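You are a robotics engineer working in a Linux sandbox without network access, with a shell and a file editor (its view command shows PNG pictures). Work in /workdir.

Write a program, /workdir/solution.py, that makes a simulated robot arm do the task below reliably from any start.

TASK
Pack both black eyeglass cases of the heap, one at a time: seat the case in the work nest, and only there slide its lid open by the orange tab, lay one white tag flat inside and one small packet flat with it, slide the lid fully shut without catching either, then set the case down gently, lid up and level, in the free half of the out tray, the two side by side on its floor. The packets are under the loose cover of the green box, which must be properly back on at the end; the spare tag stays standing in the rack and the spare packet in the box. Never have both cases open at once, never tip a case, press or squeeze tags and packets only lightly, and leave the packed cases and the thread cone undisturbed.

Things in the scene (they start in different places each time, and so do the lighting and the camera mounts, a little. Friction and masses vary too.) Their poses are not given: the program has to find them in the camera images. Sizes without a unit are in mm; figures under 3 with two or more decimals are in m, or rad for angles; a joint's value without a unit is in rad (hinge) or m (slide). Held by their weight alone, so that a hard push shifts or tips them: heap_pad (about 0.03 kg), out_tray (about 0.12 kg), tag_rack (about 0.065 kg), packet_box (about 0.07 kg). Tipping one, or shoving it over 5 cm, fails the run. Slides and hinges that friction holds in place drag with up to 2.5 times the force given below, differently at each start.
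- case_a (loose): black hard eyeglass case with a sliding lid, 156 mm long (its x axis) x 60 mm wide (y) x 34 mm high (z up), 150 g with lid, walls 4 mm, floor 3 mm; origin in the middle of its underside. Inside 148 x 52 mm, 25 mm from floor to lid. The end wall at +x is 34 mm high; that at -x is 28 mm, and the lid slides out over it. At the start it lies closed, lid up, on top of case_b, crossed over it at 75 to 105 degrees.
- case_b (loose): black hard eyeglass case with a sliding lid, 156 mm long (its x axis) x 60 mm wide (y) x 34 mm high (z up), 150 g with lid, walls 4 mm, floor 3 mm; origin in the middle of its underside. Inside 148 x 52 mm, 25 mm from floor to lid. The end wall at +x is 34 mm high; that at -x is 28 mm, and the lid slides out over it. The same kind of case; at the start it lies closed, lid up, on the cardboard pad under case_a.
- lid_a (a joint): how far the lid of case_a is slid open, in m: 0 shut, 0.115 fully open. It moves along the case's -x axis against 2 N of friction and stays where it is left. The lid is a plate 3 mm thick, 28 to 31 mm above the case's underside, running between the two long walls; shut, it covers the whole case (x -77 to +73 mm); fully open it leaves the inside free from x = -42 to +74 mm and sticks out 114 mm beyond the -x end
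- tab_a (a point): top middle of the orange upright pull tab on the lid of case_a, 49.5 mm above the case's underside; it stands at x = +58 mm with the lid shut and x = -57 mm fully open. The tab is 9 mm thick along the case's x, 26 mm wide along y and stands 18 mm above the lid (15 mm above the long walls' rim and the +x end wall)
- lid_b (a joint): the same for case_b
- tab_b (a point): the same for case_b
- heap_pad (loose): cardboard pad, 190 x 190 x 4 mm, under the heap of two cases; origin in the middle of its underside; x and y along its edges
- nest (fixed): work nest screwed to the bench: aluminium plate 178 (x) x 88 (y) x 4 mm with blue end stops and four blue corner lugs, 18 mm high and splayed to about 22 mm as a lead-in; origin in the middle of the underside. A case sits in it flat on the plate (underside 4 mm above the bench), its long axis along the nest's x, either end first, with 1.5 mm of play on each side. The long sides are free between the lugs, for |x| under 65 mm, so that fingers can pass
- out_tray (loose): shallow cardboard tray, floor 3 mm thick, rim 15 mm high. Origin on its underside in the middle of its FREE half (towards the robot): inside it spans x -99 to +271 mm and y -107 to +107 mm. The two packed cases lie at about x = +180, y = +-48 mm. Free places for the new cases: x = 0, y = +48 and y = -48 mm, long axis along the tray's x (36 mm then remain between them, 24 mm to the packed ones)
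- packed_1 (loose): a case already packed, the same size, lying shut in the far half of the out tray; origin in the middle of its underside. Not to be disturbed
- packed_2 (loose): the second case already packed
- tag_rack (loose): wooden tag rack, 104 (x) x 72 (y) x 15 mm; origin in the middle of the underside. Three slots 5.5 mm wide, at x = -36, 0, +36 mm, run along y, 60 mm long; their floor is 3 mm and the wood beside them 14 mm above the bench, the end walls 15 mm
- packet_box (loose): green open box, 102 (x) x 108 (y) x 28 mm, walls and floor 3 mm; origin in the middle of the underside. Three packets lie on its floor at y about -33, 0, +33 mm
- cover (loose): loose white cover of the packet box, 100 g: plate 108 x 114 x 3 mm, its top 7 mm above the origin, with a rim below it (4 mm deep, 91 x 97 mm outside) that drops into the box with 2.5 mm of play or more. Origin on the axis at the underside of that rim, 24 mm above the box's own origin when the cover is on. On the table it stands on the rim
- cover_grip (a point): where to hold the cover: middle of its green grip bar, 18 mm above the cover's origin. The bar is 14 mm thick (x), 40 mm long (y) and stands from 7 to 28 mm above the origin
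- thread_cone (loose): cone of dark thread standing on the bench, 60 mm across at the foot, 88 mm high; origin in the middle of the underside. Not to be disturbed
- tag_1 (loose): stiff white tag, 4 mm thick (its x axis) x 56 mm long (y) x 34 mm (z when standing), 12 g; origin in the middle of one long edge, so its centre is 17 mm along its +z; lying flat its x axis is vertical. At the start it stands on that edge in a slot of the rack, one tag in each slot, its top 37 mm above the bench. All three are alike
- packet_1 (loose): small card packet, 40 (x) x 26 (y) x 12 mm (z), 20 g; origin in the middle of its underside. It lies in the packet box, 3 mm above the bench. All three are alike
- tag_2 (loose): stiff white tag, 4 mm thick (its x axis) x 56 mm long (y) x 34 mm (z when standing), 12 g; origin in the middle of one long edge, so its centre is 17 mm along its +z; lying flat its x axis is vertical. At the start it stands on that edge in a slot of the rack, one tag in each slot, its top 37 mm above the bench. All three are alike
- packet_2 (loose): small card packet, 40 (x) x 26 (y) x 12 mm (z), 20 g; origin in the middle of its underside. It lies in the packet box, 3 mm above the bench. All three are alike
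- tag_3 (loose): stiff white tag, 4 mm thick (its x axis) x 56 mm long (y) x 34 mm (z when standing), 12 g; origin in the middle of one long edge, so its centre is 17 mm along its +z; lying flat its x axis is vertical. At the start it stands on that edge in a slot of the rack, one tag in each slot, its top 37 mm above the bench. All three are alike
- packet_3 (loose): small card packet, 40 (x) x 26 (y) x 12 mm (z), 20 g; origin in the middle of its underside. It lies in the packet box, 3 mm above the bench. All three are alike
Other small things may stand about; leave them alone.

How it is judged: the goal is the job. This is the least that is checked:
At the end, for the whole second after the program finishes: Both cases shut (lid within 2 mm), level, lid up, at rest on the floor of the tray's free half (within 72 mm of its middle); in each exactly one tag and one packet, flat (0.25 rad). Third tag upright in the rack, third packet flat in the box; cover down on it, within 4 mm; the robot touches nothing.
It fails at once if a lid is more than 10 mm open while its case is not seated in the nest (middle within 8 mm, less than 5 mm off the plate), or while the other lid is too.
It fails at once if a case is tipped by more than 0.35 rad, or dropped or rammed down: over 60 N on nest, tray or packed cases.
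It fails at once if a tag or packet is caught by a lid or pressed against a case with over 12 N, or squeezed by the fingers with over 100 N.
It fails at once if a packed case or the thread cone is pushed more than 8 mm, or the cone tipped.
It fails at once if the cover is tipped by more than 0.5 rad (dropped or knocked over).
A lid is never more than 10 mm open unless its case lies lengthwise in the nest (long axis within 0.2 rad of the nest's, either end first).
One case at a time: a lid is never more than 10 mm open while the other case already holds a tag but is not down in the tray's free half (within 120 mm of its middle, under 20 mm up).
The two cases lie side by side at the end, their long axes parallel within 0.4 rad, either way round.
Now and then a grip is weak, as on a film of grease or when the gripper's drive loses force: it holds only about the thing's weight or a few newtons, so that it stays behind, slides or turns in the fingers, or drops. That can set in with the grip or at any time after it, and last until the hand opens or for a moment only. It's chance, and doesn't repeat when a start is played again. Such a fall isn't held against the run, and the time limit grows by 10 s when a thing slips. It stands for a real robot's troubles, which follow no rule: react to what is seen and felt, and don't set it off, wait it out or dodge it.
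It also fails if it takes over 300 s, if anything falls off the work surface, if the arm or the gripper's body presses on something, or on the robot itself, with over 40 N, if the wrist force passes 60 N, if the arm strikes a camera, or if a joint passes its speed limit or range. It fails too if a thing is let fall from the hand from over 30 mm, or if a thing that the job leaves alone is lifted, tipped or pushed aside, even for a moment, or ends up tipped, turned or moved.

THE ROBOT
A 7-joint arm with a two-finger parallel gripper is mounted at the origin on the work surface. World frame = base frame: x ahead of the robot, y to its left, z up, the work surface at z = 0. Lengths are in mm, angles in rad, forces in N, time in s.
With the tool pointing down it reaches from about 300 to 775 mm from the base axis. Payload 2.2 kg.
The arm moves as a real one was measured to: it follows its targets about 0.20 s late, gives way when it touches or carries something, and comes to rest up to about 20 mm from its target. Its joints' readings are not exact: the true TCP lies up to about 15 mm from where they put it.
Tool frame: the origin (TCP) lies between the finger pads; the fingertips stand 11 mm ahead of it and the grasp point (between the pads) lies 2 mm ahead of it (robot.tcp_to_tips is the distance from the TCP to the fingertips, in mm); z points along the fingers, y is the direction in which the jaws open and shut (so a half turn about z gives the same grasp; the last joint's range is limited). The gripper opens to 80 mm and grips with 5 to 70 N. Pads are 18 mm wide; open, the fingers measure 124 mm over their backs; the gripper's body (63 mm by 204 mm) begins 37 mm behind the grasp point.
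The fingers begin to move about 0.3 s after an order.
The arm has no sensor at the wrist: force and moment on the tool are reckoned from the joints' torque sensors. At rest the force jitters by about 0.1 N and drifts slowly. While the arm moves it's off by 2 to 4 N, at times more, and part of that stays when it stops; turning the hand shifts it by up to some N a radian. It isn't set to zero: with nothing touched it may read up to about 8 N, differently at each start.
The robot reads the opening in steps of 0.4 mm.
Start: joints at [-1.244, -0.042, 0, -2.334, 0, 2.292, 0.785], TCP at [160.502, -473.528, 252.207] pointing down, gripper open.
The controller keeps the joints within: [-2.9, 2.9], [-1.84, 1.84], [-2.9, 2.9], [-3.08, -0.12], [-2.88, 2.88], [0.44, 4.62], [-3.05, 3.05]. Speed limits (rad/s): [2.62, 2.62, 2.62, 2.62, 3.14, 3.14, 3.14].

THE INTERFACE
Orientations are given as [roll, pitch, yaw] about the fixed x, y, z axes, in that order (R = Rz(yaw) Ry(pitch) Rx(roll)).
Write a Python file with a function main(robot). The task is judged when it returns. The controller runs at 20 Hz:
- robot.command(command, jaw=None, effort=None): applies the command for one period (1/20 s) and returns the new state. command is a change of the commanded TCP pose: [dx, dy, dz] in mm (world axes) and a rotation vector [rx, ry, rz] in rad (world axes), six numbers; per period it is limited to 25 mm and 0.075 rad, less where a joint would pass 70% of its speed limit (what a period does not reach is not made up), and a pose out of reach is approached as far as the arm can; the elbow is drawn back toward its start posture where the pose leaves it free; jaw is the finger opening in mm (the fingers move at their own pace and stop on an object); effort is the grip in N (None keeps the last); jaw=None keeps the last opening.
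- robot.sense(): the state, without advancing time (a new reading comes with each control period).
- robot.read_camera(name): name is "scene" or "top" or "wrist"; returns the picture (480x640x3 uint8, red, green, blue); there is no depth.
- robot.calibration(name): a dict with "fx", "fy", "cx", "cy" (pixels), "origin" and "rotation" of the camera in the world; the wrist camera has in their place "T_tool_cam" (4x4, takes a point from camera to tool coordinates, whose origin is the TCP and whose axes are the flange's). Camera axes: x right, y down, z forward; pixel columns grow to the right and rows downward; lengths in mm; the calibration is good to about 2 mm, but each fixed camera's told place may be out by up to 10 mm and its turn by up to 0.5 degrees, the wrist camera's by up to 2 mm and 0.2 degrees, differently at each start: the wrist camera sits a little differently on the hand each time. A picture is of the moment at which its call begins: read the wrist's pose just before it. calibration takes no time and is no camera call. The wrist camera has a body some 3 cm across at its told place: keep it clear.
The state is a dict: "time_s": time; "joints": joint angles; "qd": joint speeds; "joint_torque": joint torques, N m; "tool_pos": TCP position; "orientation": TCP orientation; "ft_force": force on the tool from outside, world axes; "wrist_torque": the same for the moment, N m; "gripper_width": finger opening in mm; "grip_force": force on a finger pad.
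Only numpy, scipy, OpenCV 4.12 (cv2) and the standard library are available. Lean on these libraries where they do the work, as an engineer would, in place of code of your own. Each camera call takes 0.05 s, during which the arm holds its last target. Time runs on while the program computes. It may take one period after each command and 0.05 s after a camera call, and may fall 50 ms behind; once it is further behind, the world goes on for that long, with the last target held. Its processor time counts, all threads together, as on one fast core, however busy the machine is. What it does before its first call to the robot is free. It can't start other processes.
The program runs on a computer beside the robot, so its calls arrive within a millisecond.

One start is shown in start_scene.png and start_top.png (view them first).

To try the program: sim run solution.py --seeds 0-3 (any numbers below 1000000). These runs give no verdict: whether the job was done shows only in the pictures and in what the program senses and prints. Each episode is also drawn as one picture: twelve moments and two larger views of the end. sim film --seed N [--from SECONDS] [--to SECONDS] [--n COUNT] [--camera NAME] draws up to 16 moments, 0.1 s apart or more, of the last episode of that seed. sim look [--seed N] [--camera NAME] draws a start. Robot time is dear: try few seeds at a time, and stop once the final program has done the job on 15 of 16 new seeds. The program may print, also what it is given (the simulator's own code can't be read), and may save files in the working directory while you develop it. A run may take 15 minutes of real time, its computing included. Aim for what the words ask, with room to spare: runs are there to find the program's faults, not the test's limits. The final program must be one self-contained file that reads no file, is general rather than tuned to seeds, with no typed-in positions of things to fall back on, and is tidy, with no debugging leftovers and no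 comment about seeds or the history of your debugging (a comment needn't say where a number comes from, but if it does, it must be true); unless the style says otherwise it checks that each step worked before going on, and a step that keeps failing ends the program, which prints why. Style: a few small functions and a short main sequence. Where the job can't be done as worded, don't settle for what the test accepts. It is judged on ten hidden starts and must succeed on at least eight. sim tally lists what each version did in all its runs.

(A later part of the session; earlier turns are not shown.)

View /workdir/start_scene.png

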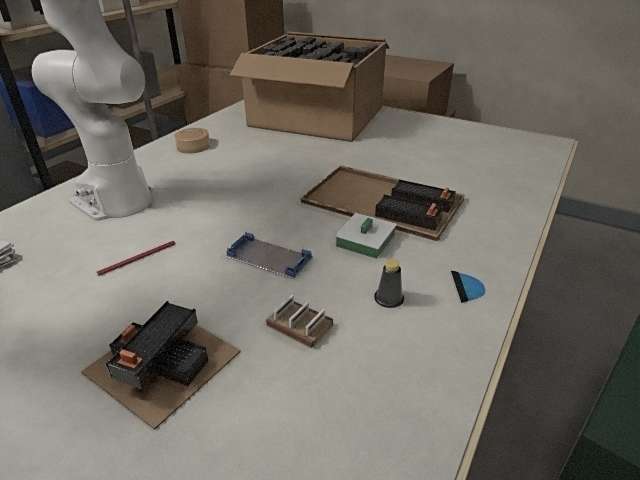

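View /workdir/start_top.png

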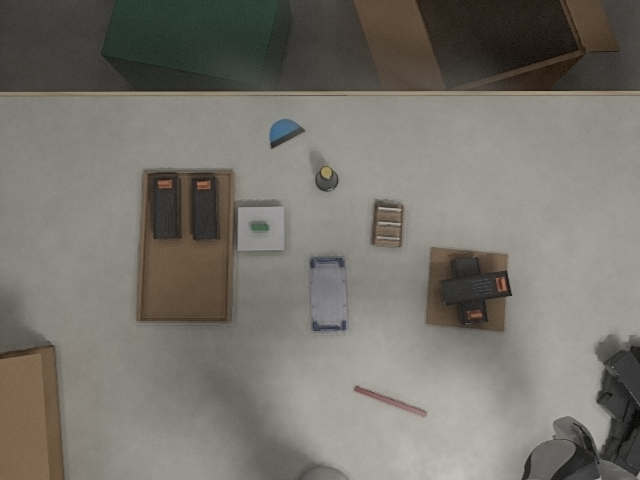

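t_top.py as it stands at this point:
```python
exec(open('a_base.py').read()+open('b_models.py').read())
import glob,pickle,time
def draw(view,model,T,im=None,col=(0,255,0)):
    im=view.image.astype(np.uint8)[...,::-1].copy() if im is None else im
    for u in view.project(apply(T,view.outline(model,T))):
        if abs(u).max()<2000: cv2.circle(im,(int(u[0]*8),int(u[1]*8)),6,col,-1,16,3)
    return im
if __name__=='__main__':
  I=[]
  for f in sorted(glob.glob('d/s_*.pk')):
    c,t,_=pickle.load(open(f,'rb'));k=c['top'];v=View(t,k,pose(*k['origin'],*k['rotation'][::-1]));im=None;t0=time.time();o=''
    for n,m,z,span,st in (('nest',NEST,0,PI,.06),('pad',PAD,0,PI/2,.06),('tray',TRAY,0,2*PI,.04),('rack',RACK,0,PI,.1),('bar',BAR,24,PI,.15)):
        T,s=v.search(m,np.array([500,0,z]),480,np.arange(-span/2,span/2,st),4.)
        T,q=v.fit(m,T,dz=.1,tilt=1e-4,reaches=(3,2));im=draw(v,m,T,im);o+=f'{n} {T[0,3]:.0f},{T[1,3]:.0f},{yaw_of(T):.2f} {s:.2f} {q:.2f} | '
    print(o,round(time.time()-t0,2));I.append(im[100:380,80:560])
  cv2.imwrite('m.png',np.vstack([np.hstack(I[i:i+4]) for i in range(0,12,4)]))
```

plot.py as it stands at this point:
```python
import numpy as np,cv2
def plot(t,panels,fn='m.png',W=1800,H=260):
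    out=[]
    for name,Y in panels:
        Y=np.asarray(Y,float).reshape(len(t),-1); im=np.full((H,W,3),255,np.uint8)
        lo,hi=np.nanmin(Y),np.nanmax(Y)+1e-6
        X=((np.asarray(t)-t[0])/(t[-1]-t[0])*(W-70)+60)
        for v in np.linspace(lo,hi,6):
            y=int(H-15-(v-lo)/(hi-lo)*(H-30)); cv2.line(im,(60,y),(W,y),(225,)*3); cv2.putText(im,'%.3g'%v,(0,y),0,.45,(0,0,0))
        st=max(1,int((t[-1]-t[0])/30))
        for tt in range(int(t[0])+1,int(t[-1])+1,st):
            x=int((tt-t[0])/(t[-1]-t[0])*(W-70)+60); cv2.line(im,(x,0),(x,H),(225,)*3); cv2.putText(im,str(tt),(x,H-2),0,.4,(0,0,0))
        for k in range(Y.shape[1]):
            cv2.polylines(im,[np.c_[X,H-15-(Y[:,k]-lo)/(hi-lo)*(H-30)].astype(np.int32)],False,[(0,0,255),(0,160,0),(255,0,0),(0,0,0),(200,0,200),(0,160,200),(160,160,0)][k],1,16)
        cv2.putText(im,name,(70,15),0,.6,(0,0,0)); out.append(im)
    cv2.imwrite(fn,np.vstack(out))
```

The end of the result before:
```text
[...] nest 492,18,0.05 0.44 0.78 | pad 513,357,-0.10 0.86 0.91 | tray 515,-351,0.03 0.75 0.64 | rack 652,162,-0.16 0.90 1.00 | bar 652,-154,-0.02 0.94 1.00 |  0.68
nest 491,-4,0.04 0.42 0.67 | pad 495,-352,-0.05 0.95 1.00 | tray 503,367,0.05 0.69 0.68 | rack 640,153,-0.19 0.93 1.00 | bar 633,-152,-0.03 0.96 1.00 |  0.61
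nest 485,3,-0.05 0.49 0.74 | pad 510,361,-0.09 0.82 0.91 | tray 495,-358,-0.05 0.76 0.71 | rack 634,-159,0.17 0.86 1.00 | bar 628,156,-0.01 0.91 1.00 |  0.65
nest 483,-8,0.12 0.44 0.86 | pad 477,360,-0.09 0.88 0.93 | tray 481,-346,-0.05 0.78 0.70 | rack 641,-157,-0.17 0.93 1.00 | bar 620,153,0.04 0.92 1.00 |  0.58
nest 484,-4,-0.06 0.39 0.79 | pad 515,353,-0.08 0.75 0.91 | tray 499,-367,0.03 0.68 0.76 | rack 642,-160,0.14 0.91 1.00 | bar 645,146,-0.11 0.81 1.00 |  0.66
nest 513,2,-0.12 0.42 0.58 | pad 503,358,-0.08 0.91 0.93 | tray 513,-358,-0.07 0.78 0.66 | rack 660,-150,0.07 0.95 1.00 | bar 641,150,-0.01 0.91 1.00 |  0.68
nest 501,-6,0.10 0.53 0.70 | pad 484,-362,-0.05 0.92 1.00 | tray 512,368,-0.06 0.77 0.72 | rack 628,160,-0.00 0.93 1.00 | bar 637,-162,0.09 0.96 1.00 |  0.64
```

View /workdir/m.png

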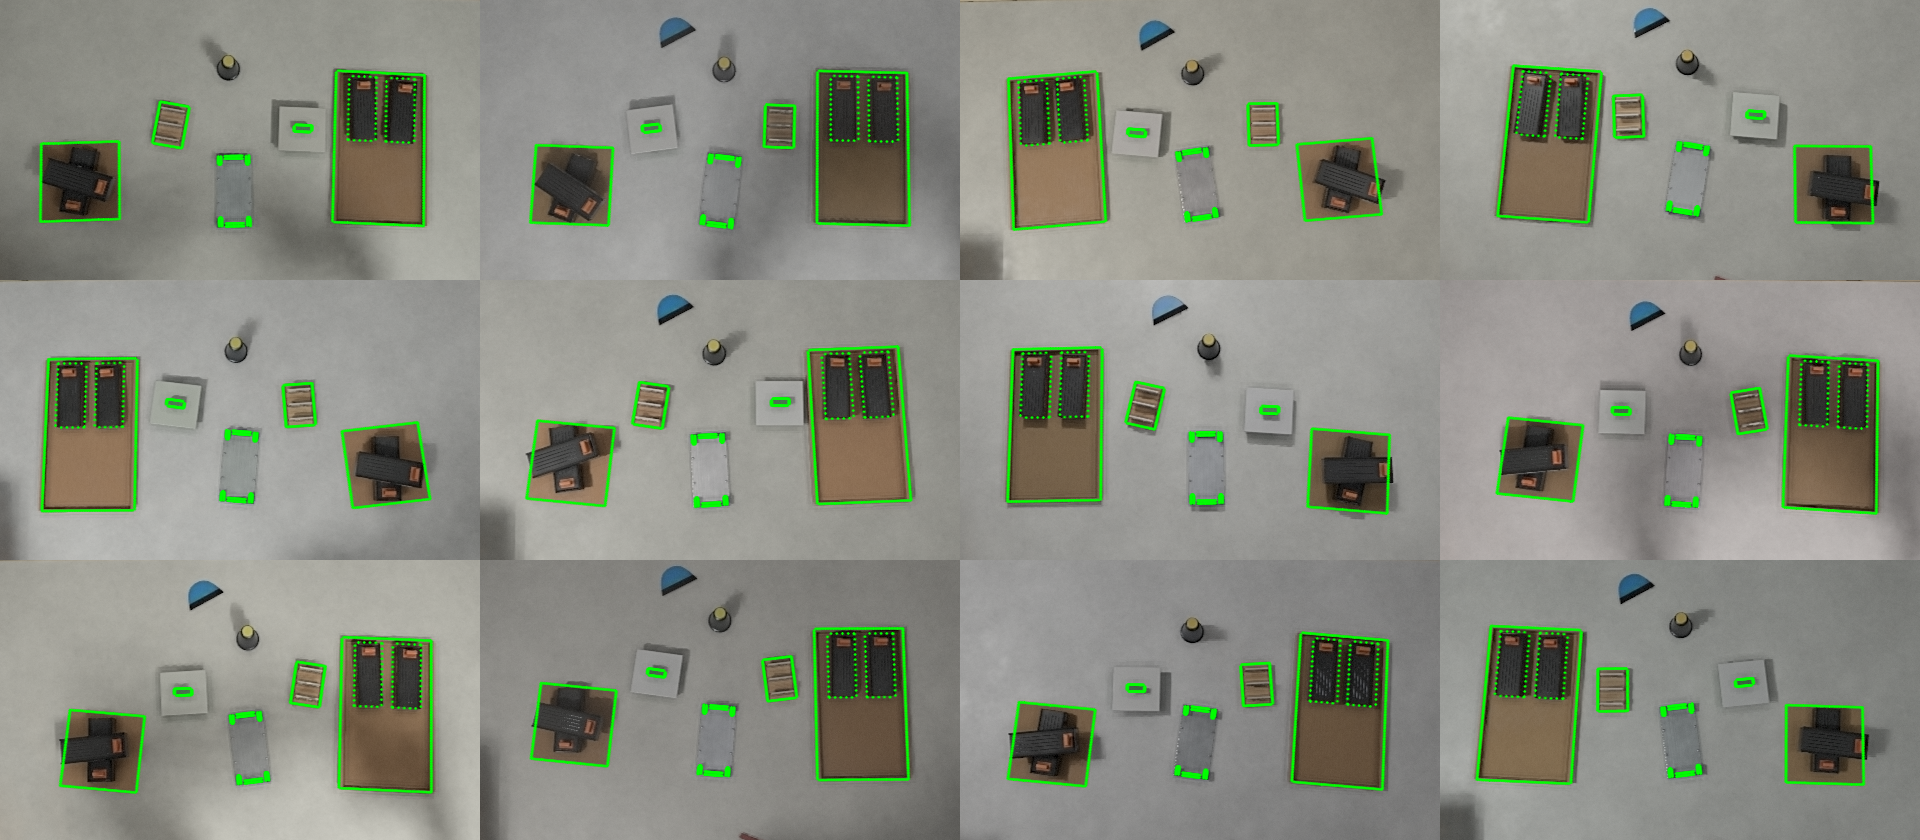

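```bash
cd /workdir; cat > x1.py <<'E'
import pickle
def main(r):
    cal={n:r.calibration(n) for n in ('top','scene','wrist')};k=cal['top']
    a=Arm(r);log=[];shots=[];st=a.step
    def step(g,soft=False):
        st(g,soft);log.append((g,a.state,a.error.copy(),a.trim.copy()))
    a.step=step
    top=r.read_camera('top');v=View(top,k,pose(*k['origin'],*k['rotation'][::-1]))
    def coarse(m,z,span,s_): return v.fit(m,v.search(m,np.array([500,0,z]),480,np.arange(-span/2,span/2,s_),4.)[0],dz=.1,tilt=1e-4,reaches=(3,2))[0]
    nest=coarse(NEST,0,PI,.06);bar=coarse(BAR,24,PI,.15);tray=coarse(TRAY,0,2*PI,.04);pad=coarse(PAD,0,PI/2,.06);rack=coarse(RACK,0,PI,.1)
    cam=FLIP@cal['wrist']['T_tool_cam']
    def look(H,name):
        a.move(H);a.settle();a.read(r.sense());im=r.read_camera('wrist');shots.append((name,a.pose,im,a.state));return View(im,cal['wrist'],a.pose@cam)
    def find(w,m,g,**kw):
        T,s=w.search(m,g[:3,3],36,yaw_of(g)+np.arange(-.12,.13,.03));T,q=w.fit(m,T,**kw);print(shots[-1][0],T[:3,3].round(1),difference(T,level(T))[3:5].round(3),round(yaw_of(T),3),round(s,2),round(q,2),np.round(a.state['joints'][2],3));return T
    try:
        w=look(raised(nest,150),'n');f=View(shots[-1][2],cal['wrist'],cam).fit(FINGERTIPS,pose(-3,-1.6,1.8),5,1e-4,1e-3)[0];print('finger',f[:3,3])
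        cam=pose(*-f[:3,3])@cam
        n0=nest;nest=level(find(w,NEST,nest,tilt=.02));print('shift',nest[:3,3]-n0[:3,3])
        for yaw,z in ((0,140),(-1.57,140),(-1.57,100),(1.57,100),(1.57,140),(3.1,140),(0,140)):
            find(look(nest@pose(0,0,z,yaw),'n'),NEST,nest,tilt=.02)
        a.jaw=40;a.move(raised(nest,25));a.settle();print(a.press(raised(nest,5),5),'touch origin z',a.pose[2,3]-15,a.pose[:3,3]-nest[:3,3]);a.move(raised(nest,100));a.jaw=80
        look(facing(rack,PI)@pose(0,0,120),'rack')
        G=lambda T:handy(T@pose(yaw=PI/2))
        bar=find(look(G(bar)@pose(-30,0,110),'bar'),BAR,bar,dz=4,tilt=.002)
        bar=find(look(G(bar)@pose(-20,0,80),'bar'),BAR,bar,dz=4,tilt=.002)
        a.jaw=34;a.move(raised(G(bar),50));a.move(raised(G(bar),21),60);a.settle();a.grip(14,30);print(a.state['grip_force'],a.width)
        a.move(raised(a.goal,25),80);look(a.goal,'held')
        S=G(pose(335,np.sign(bar[1,3])*150,nest[2,3]));a.move(raised(S,60));a.move(raised(S,30));a.settle();print(a.press(raised(S,10),4),a.pose[2,3]-S[2,3]);a.fingers(40);a.move(raised(a.goal,60));look(S@pose(-20,0,90),'cov');a.jaw=80
        box=raised(bar,-24)
        find(look(G(box)@pose(-30,0,110),'box'),BOX,box);find(look(G(box)@pose(-50,0,80),'box'),BOX,box)
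        look(raised(tray,170),'tray');look(raised(pad,210),'pad')
    finally: pickle.dump((cal,top,log,shots,cam),open('d/x1_%d.pk'%(k['origin'][0]),'wb'))
E
cat a_base.py b_models.py x1.py > dev.py; sim run dev.py --seeds 0-1; ls d
```

```text
seed 0: ran (61.8 s, 0.6 s of it while the program computed)
  peaks (forces smoothed over 0.04 s; joint_speed as a share of its limit): {'wrist_N': 15.64, 'joint_speed': 0.39}
  printed:
    finger [-3.98329798 -2.38905353  1.71084787]
    n [493.6  11.5   9.9] [-0.019 -0.033] 0.072 0.59 0.69 0.241
    shift [ 1.07324534 -6.21509138  9.88801867]
    n [498.3  14.   11.7] [-0.007 -0.062] 0.062 0.85 0.9 0.192
    n [495.6  11.1   6.6] [-0.005 -0.018] 0.067 0.89 0.78 0.011
    n [495.1  11.8   6.4] [-0.005 -0.021] 0.066 0.81 0.89 0.006
    n [494.5  16.1   6.5] [-0.013 -0.016] 0.065 0.89 0.85 0.227
    n [492.1  17.4  11.7] [ 0.028 -0.023] 0.068 0.9 0.69 0.137
    n [491.5  13.   11.8] [-0.005  0.015] 0.07 0.96 0.72 0.13
    n [498.3  14.9   9.4] [-0.016 -0.03 ] 0.068 0.85 0.78 -0.082
    True touch origin z 5.759573356090161 [-0.31832736  0.03002874 10.8715869 ]
    bar [ 651.6 -162.1   16.7] [-0. -0.] 0.002 0.99 0.98 -0.152
    bar [ 651.6 -158.1   24.4] [0. 0.] 0.003 1.0 1.0 -0.072
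    46.11165227377569 13.896
    True 12.429958372053632
    box [ 652.2 -157.3    7. ] [-0.018 -0.013] 0.003 0.53 1.0 0.009
    box [ 651.8 -157.1    6.4] [-0.012 -0.012] 0.002 0.44 1.0 0.005
seed 1: stopped at 43.88 s: the program stopped with an error, or used up its computing time (43.88 s, 0.58 s of it while the program computed)
  peaks (forces smoothed over 0.04 s; joint_speed as a share of its limit): {'wrist_N': 8.82, 'joint_speed': 0.7}
  printed:
    Traceback (most recent call last):
      File "/workdir/dev.py", line 399, in main
        a.jaw=34;a.move(raised(G(bar),50));a.move(raised(G(bar),21),60);a.settle();a.grip(14,30);print(a.state['grip_force'],a.width)
                                                                                   ~~~~~~^^^^^^^
      File "/workdir/dev.py", line 203, in grip
        raise Retry(f"the fingers closed to {self.width:.1f} mm instead of {width:.0f} mm")
    program.Retry: the fingers closed to 0.4 mm instead of 14 mm
    finger [-3.74684455 -0.23030096  1.55827747]
    n [ 5.045e+02 -3.000e-01  1.000e+01] [-0.018 -0.023] -0.09 0.54 0.67 0.246
    shift [ 13.65596895 -15.98731906   9.9697586 ]
    n [508.3  -0.9  12.5] [-0.015 -0.067] -0.094 0.83 0.77 0.15
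    n [505.   -3.3   6.9] [-0.012 -0.018] -0.091 0.69 0.7 -0.025
    n [504.6  -2.4   6.7] [-0.009 -0.02 ] -0.092 0.64 0.71 -0.023
    n [505.3   2.5   6.5] [-0.007 -0.017] -0.092 0.88 0.89 0.159
    n [505.7   1.7   6.9] [-0.003 -0.017] -0.093 0.89 0.82 0.128
    n [ 5.017e+02 -1.000e-01  1.260e+01] [-0.004  0.023] -0.089 0.98 0.71 0.134
    n [5.074e+02 4.000e-01 8.100e+00] [-0.008 -0.026] -0.088 0.86 0.73 -0.101
    True touch origin z 5.842175447599608 [-0.31223622  0.5879132  10.87228536]
    bar [609.3 132.   24. ] [0. 0.] -0.284 0.0 0.0 0.29
    bar [573.3  96.   24. ] [0. 0.] -0.404 0.0 0.0 -0.423
seed 0 drawn, picture: /workdir/pics/film_28_0.png
seed 1 drawn, picture: /workdir/pics/film_28_1.png
2 run
p1.pk
p2.pk
s_100498949.pk
s_103305047.pk
s_111102111.pk
s_111669019.pk
s_112451820.pk
s_113456435.pk
s_114651080.pk
s_114753674.pk
s_121883906.pk
s_93267491.pk
s_99171235.pk
s_99707646.pk
x1_462.pk
x1_485.pk
```

```bash
cd /workdir; cat > an9.py <<'E'
from t_top import *
from plot import plot
c,t,l,s,cam=pickle.load(open('d/x1_485.pk','rb'))
s2=pickle.load(open('d/x1_462.pk','rb'))[3]
I=[x[2][...,::-1] for x in s[8:]+[s[1],s2[-2],s2[-3]]]
print(len(I))
cv2.imwrite('m.png',np.vstack([np.hstack(I[i:i+3]) for i in range(0,12,3)]))
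T=[a[1]['time_s'] for a in l]
plot(T,[('P',[a[0][:3,3] for a in l]),('err',np.clip([a[2][:3] for a in l],-4,4)),('rot',np.clip([a[2][3:] for a in l],-.02,.02)),('trim',[a[3] for a in l]),('F',[a[1]['ft_force'] for a in l]),('grip',[(a[1]['grip_force'],a[1]['gripper_width']) for a in l])],'m2.png')
E
python3 an9.py
```

View /workdir/m.png

View /workdir/m2.png

```text
12
```

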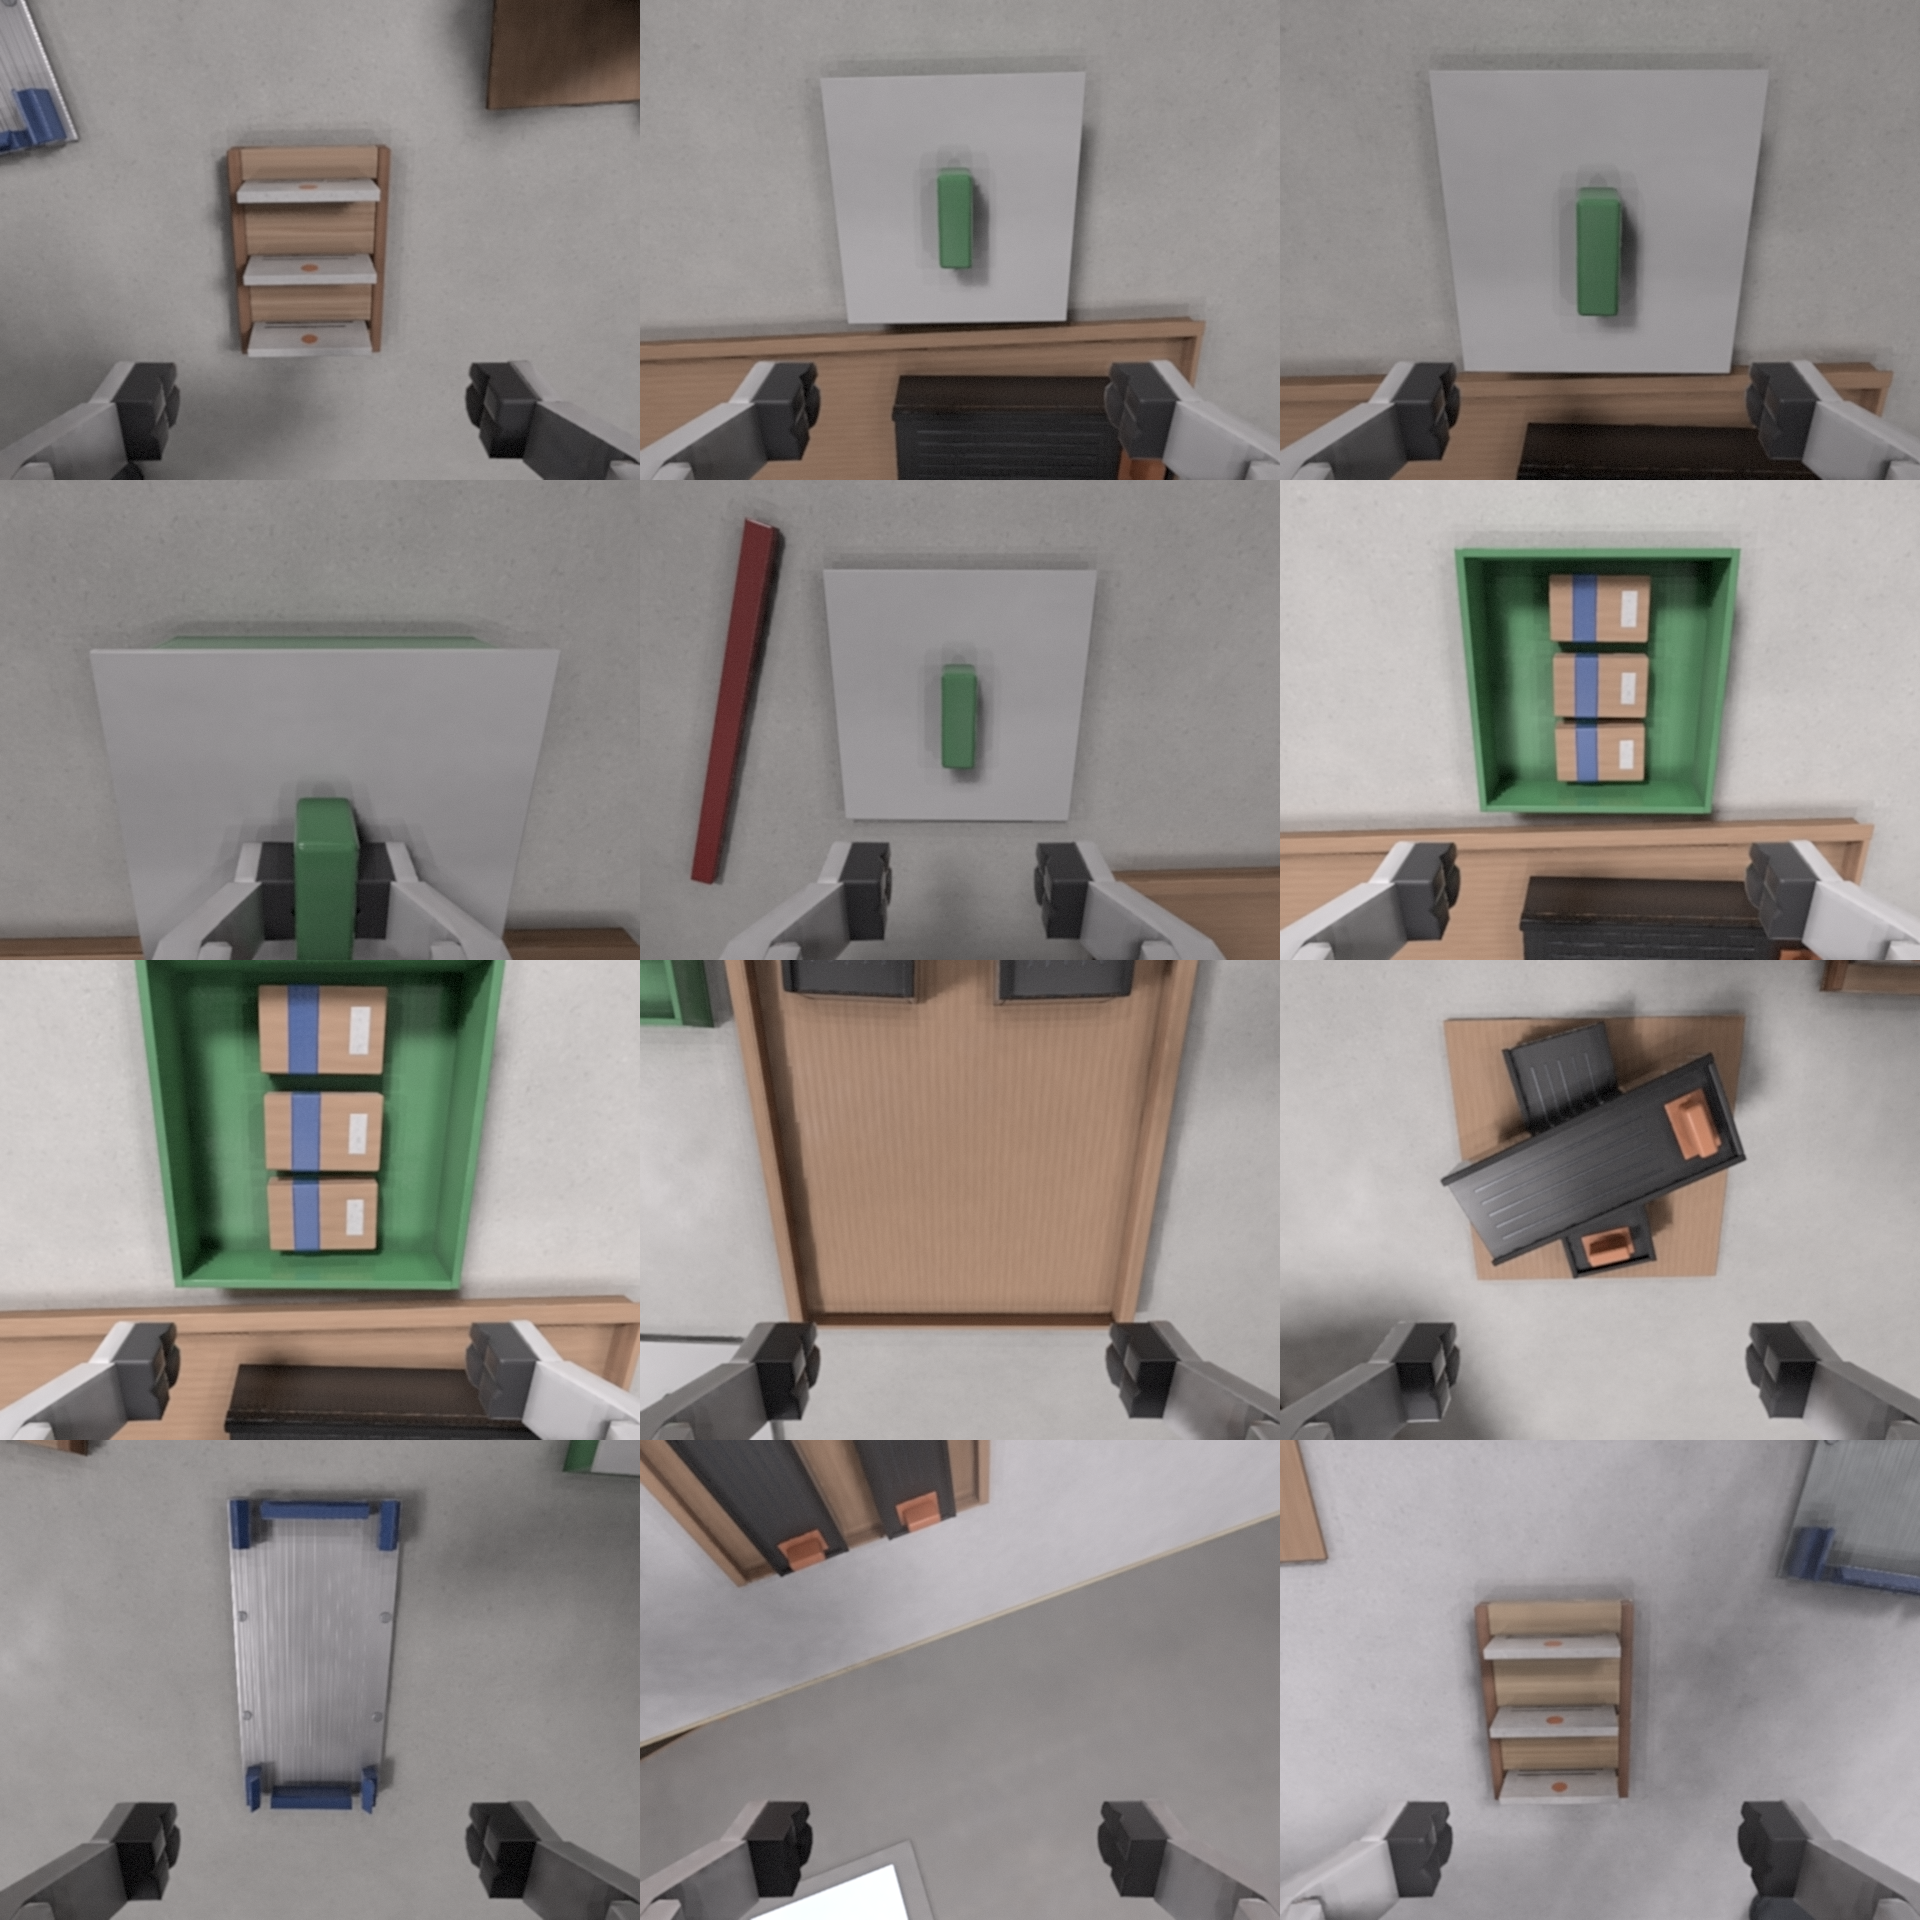

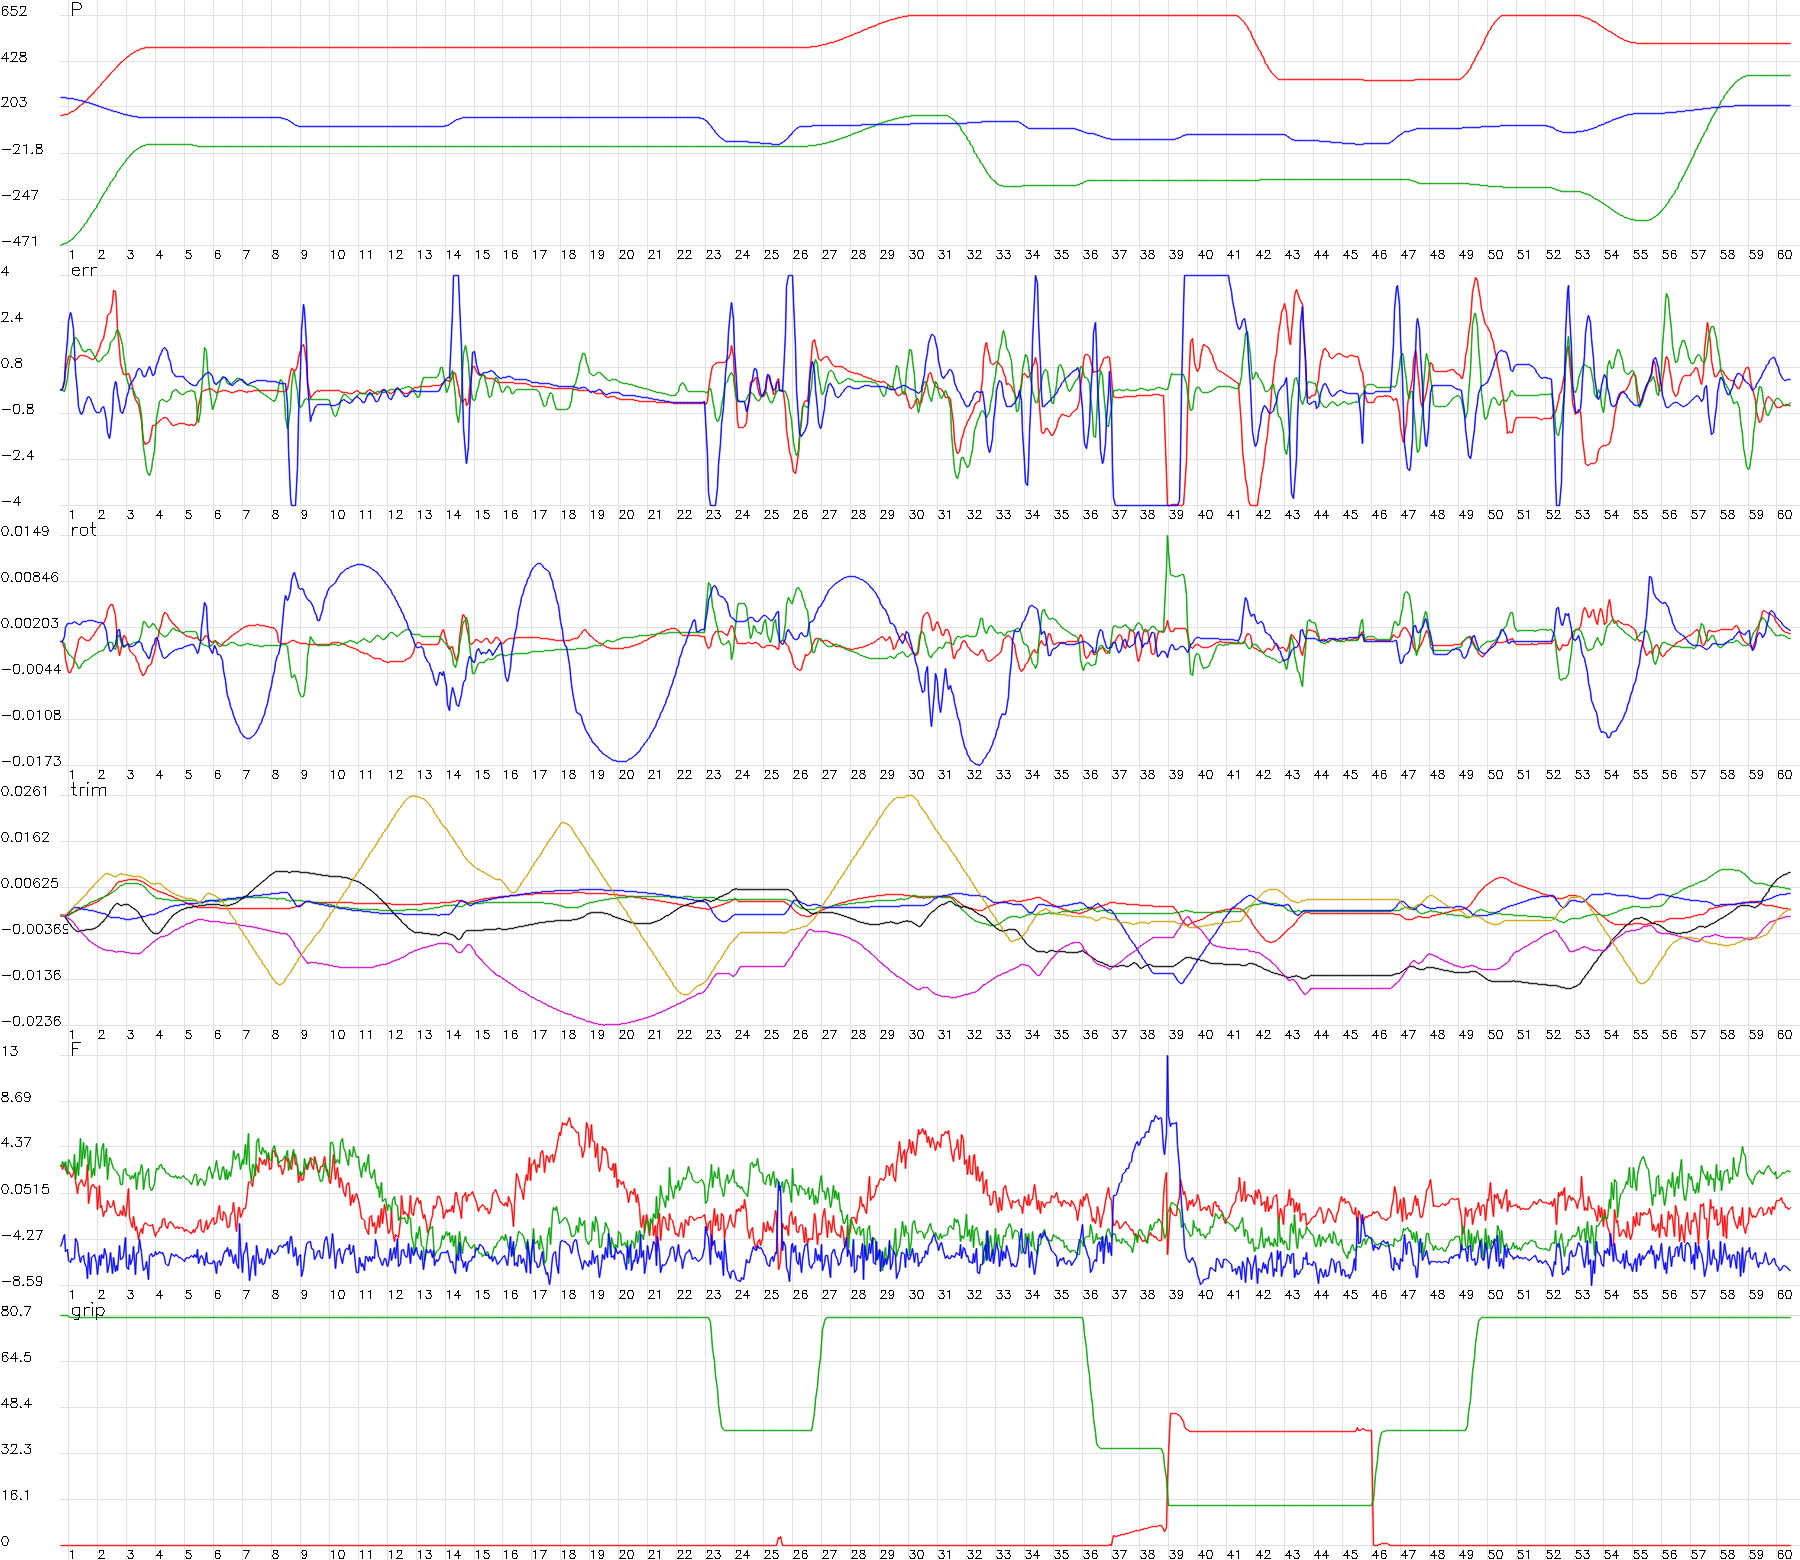

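```bash
cd /workdir; cat > an10.py <<'E'
from t_top import *
np.set_printoptions(precision=3,suppress=True,linewidth=160)
def nest(p):
    x0,yi,yo,zb,yf,zf,xi,xo,xf,zs,zsb,z0=p;m=[]
    for a in (1,-1):
        for b in (1,-1):
            m+=[side((0,b),(a*66,a*87),BLUE,(yf,zf),(yo,4),2),side((0,-b),(a*66,a*87),BLUE,(-yi,zb),(-yi,4),2),side((-a,0),(b*31.5,b*37.5),BLUE,(-x0,z0),(-x0,4),1)]
        m+=[side((a,0),(-23,23),BLUE,(xf,zs),(xo,4),2),side((-a,0),(-23,23),BLUE,(-xi,zsb),(-xi,4),2)]
    return np.vstack(m)
p=p0=np.array([65.2,31.5,37.9,17.3,37.4,20,79.5,86,85,20,17.3,19])
V=[];Ts=[]
for f,N in (('485',pose(495,13.8,5.8,.067,-.018,-.008)),('462',pose(505,0,5.8,-.092,-.018,-.008))):
    c,t,l,s,cam=pickle.load(open(f'd/x1_{f}.pk','rb'));cam=pose(-2.4,0,-.3)@cam
    for x in s[:8]:V.append(View(x[2],c['wrist'],x[1]@cam));Ts.append(N)
N0=list(Ts)
for it in range(4):
    Ts=[v.fit(nest(p),T,dz=.1,tilt=.0005,reaches=(8,5,3))[0] for v,T in zip(V,N0)]
    E=[v.edges(nest(p),T,3) for v,T in zip(V,Ts)]
    M=[(np.abs(v.outline(nest(p),T)[:,None]-e[0][None]).sum(2)<1e-9).any(1) for v,T,e in zip(V,Ts,E)]
    def res(x):
        m=nest(x[:12]);r=[]
        for k,v in enumerate(V):
            d=x[12+6*k:18+6*k];T=shifted(Ts[k],d);_,n,uv,_=E[k]
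            r+=[((v.project(apply(T,v.outline(m,T)[M[k]]))-uv)*n).sum(1),d[2:5]/[.5,.002,.002]]
        return np.concatenate(r+[(x[:12]-p0)*.1])
    r=least_squares(res,np.r_[p,np.zeros(6*len(V))],loss='soft_l1',f_scale=.5,x_scale='jac',max_nfev=15);p=r.x[:12];print(p,np.median(abs(r.fun)))
for v,T in zip(V,N0):
  for g in (level(T),raised(level(T),-6),raised(level(T),6)):
    A,sc=v.search(nest(p),g[:3,3],20,yaw_of(g)+np.arange(-.1,.11,.03));A,q=v.fit(nest(p),A,tilt=.01);print(A[:3,3].round(1),difference(A,level(A))[3:5],round(q,2),end=' | ')
  print()
E
OMP_NUM_THREADS=1 python3 an10.py
```

```text
[65.905 32.422 38.69  21.576 38.37  18.624 79.94  86.    85.559 18.973 17.3   15.429] 0.3096302433340547
[65.963 32.722 38.499 23.675 38.551 18.824 79.995 86.    85.71  18.813 17.3   14.37 ] 0.3489419931794492
[66.077 32.827 38.534 24.046 39.034 18.253 80.142 86.    85.964 18.656  4.    12.102] 0.3223517935000601
[66.076 32.798 38.593 23.687 39.169 17.995 80.161 86.    86.069 18.517  3.988 10.317] 0.3200748730887974
[494.3  13.5   6.1] [-0.01 -0.03] 0.89 | [494.3  13.5   6. ] [-0.011 -0.029] 0.92 | [494.2  14.   12.3] [-0.015  0.034] 0.61 | 
[494.4  13.5   6. ] [-0.008 -0.025] 0.83 | [494.4  13.5   6. ] [-0.008 -0.025] 0.84 | [494.1  14.   12.1] [-0.014  0.037] 0.67 | 
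[495.5  13.5   5. ] [-0.009 -0.013] 0.85 | [495.5  13.5   5. ] [-0.009 -0.014] 0.84 | [495.5  13.5   5. ] [-0.009 -0.013] 0.85 | 
[495.   14.2   5.2] [-0.002 -0.016] 0.92 | [495.1  14.2   5.2] [-0.002 -0.016] 0.92 | [493.7  13.   10.6] [-0.016  0.024] 0.62 | 
[494.7  13.6   5.1] [-0.009 -0.012] 0.94 | [494.7  13.6   5.1] [-0.008 -0.012] 0.94 | [492.4  15.6  10.1] [0.016 0.005] 0.6 | 
[494.9  13.    5. ] [ 0.001 -0.015] 0.91 | [494.9  13.    5. ] [ 0.001 -0.014] 0.91 | [493.2  14.3   8.8] [ 0.023 -0.009] 0.65 | 
[495.6  13.1   6.5] [-0.006 -0.011] 0.83 | [495.7  13.1   6.3] [-0.007 -0.013] 0.81 | [495.6  13.    6.5] [-0.006 -0.012] 0.83 | 
[494.1  14.1   6.1] [-0.007 -0.029] 0.92 | [494.1  14.1   6.1] [-0.006 -0.03 ] 0.92 | [493.7  14.5  12.3] [-0.007  0.031] 0.54 | 
[505.5  -0.8   5.8] [-0.008 -0.005] 0.8 | [505.3  -0.6   6.3] [-0.012 -0.017] 0.79 | [505.5  -0.8   5.8] [-0.009 -0.004] 0.8 | 
[504.2  -0.8   6.4] [-0.009 -0.034] 0.97 | [504.2  -0.8   6.4] [-0.009 -0.034] 0.97 | [503.5  -0.2  11.9] [-0.008  0.02 ] 0.56 | 
[505.2  -0.7   5.3] [-0.014 -0.01 ] 0.76 | [505.2  -0.7   5.3] [-0.014 -0.01 ] 0.76 | [503.6  -1.8   9.8] [-0.021  0.011] 0.67 | 
[504.9   0.    5.6] [-0.004 -0.01 ] 0.74 | [504.9   0.    5.5] [-0.004 -0.011] 0.74 | [505.1   0.4   5.8] [0.005 0.001] 0.52 | 
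[505.1  -0.    5.3] [-0.009 -0.015] 0.97 | [505.1  -0.    5.3] [-0.009 -0.015] 0.97 | [503.2   2.3  10.5] [0.014 0.002] 0.6 | 
[505.5  -0.7   5.1] [ 0.001 -0.018] 0.94 | [505.5  -0.7   5.1] [ 0.001 -0.018] 0.95 | [503.7   0.9   9.9] [ 0.021 -0.014] 0.68 | 
[505.9  -0.9   7. ] [-0.007 -0.004] 0.86 | [505.9  -0.9   7. ] [-0.007 -0.004] 0.86 | [505.8  -0.9   7. ] [-0.008 -0.006] 0.87 | 
[504.2  -0.2   6.5] [-0.009 -0.035] 0.9 | [504.2  -0.2   6.5] [-0.01  -0.035] 0.91 | [504.2  -0.3   6.6] [-0.009 -0.035] 0.9 |
```

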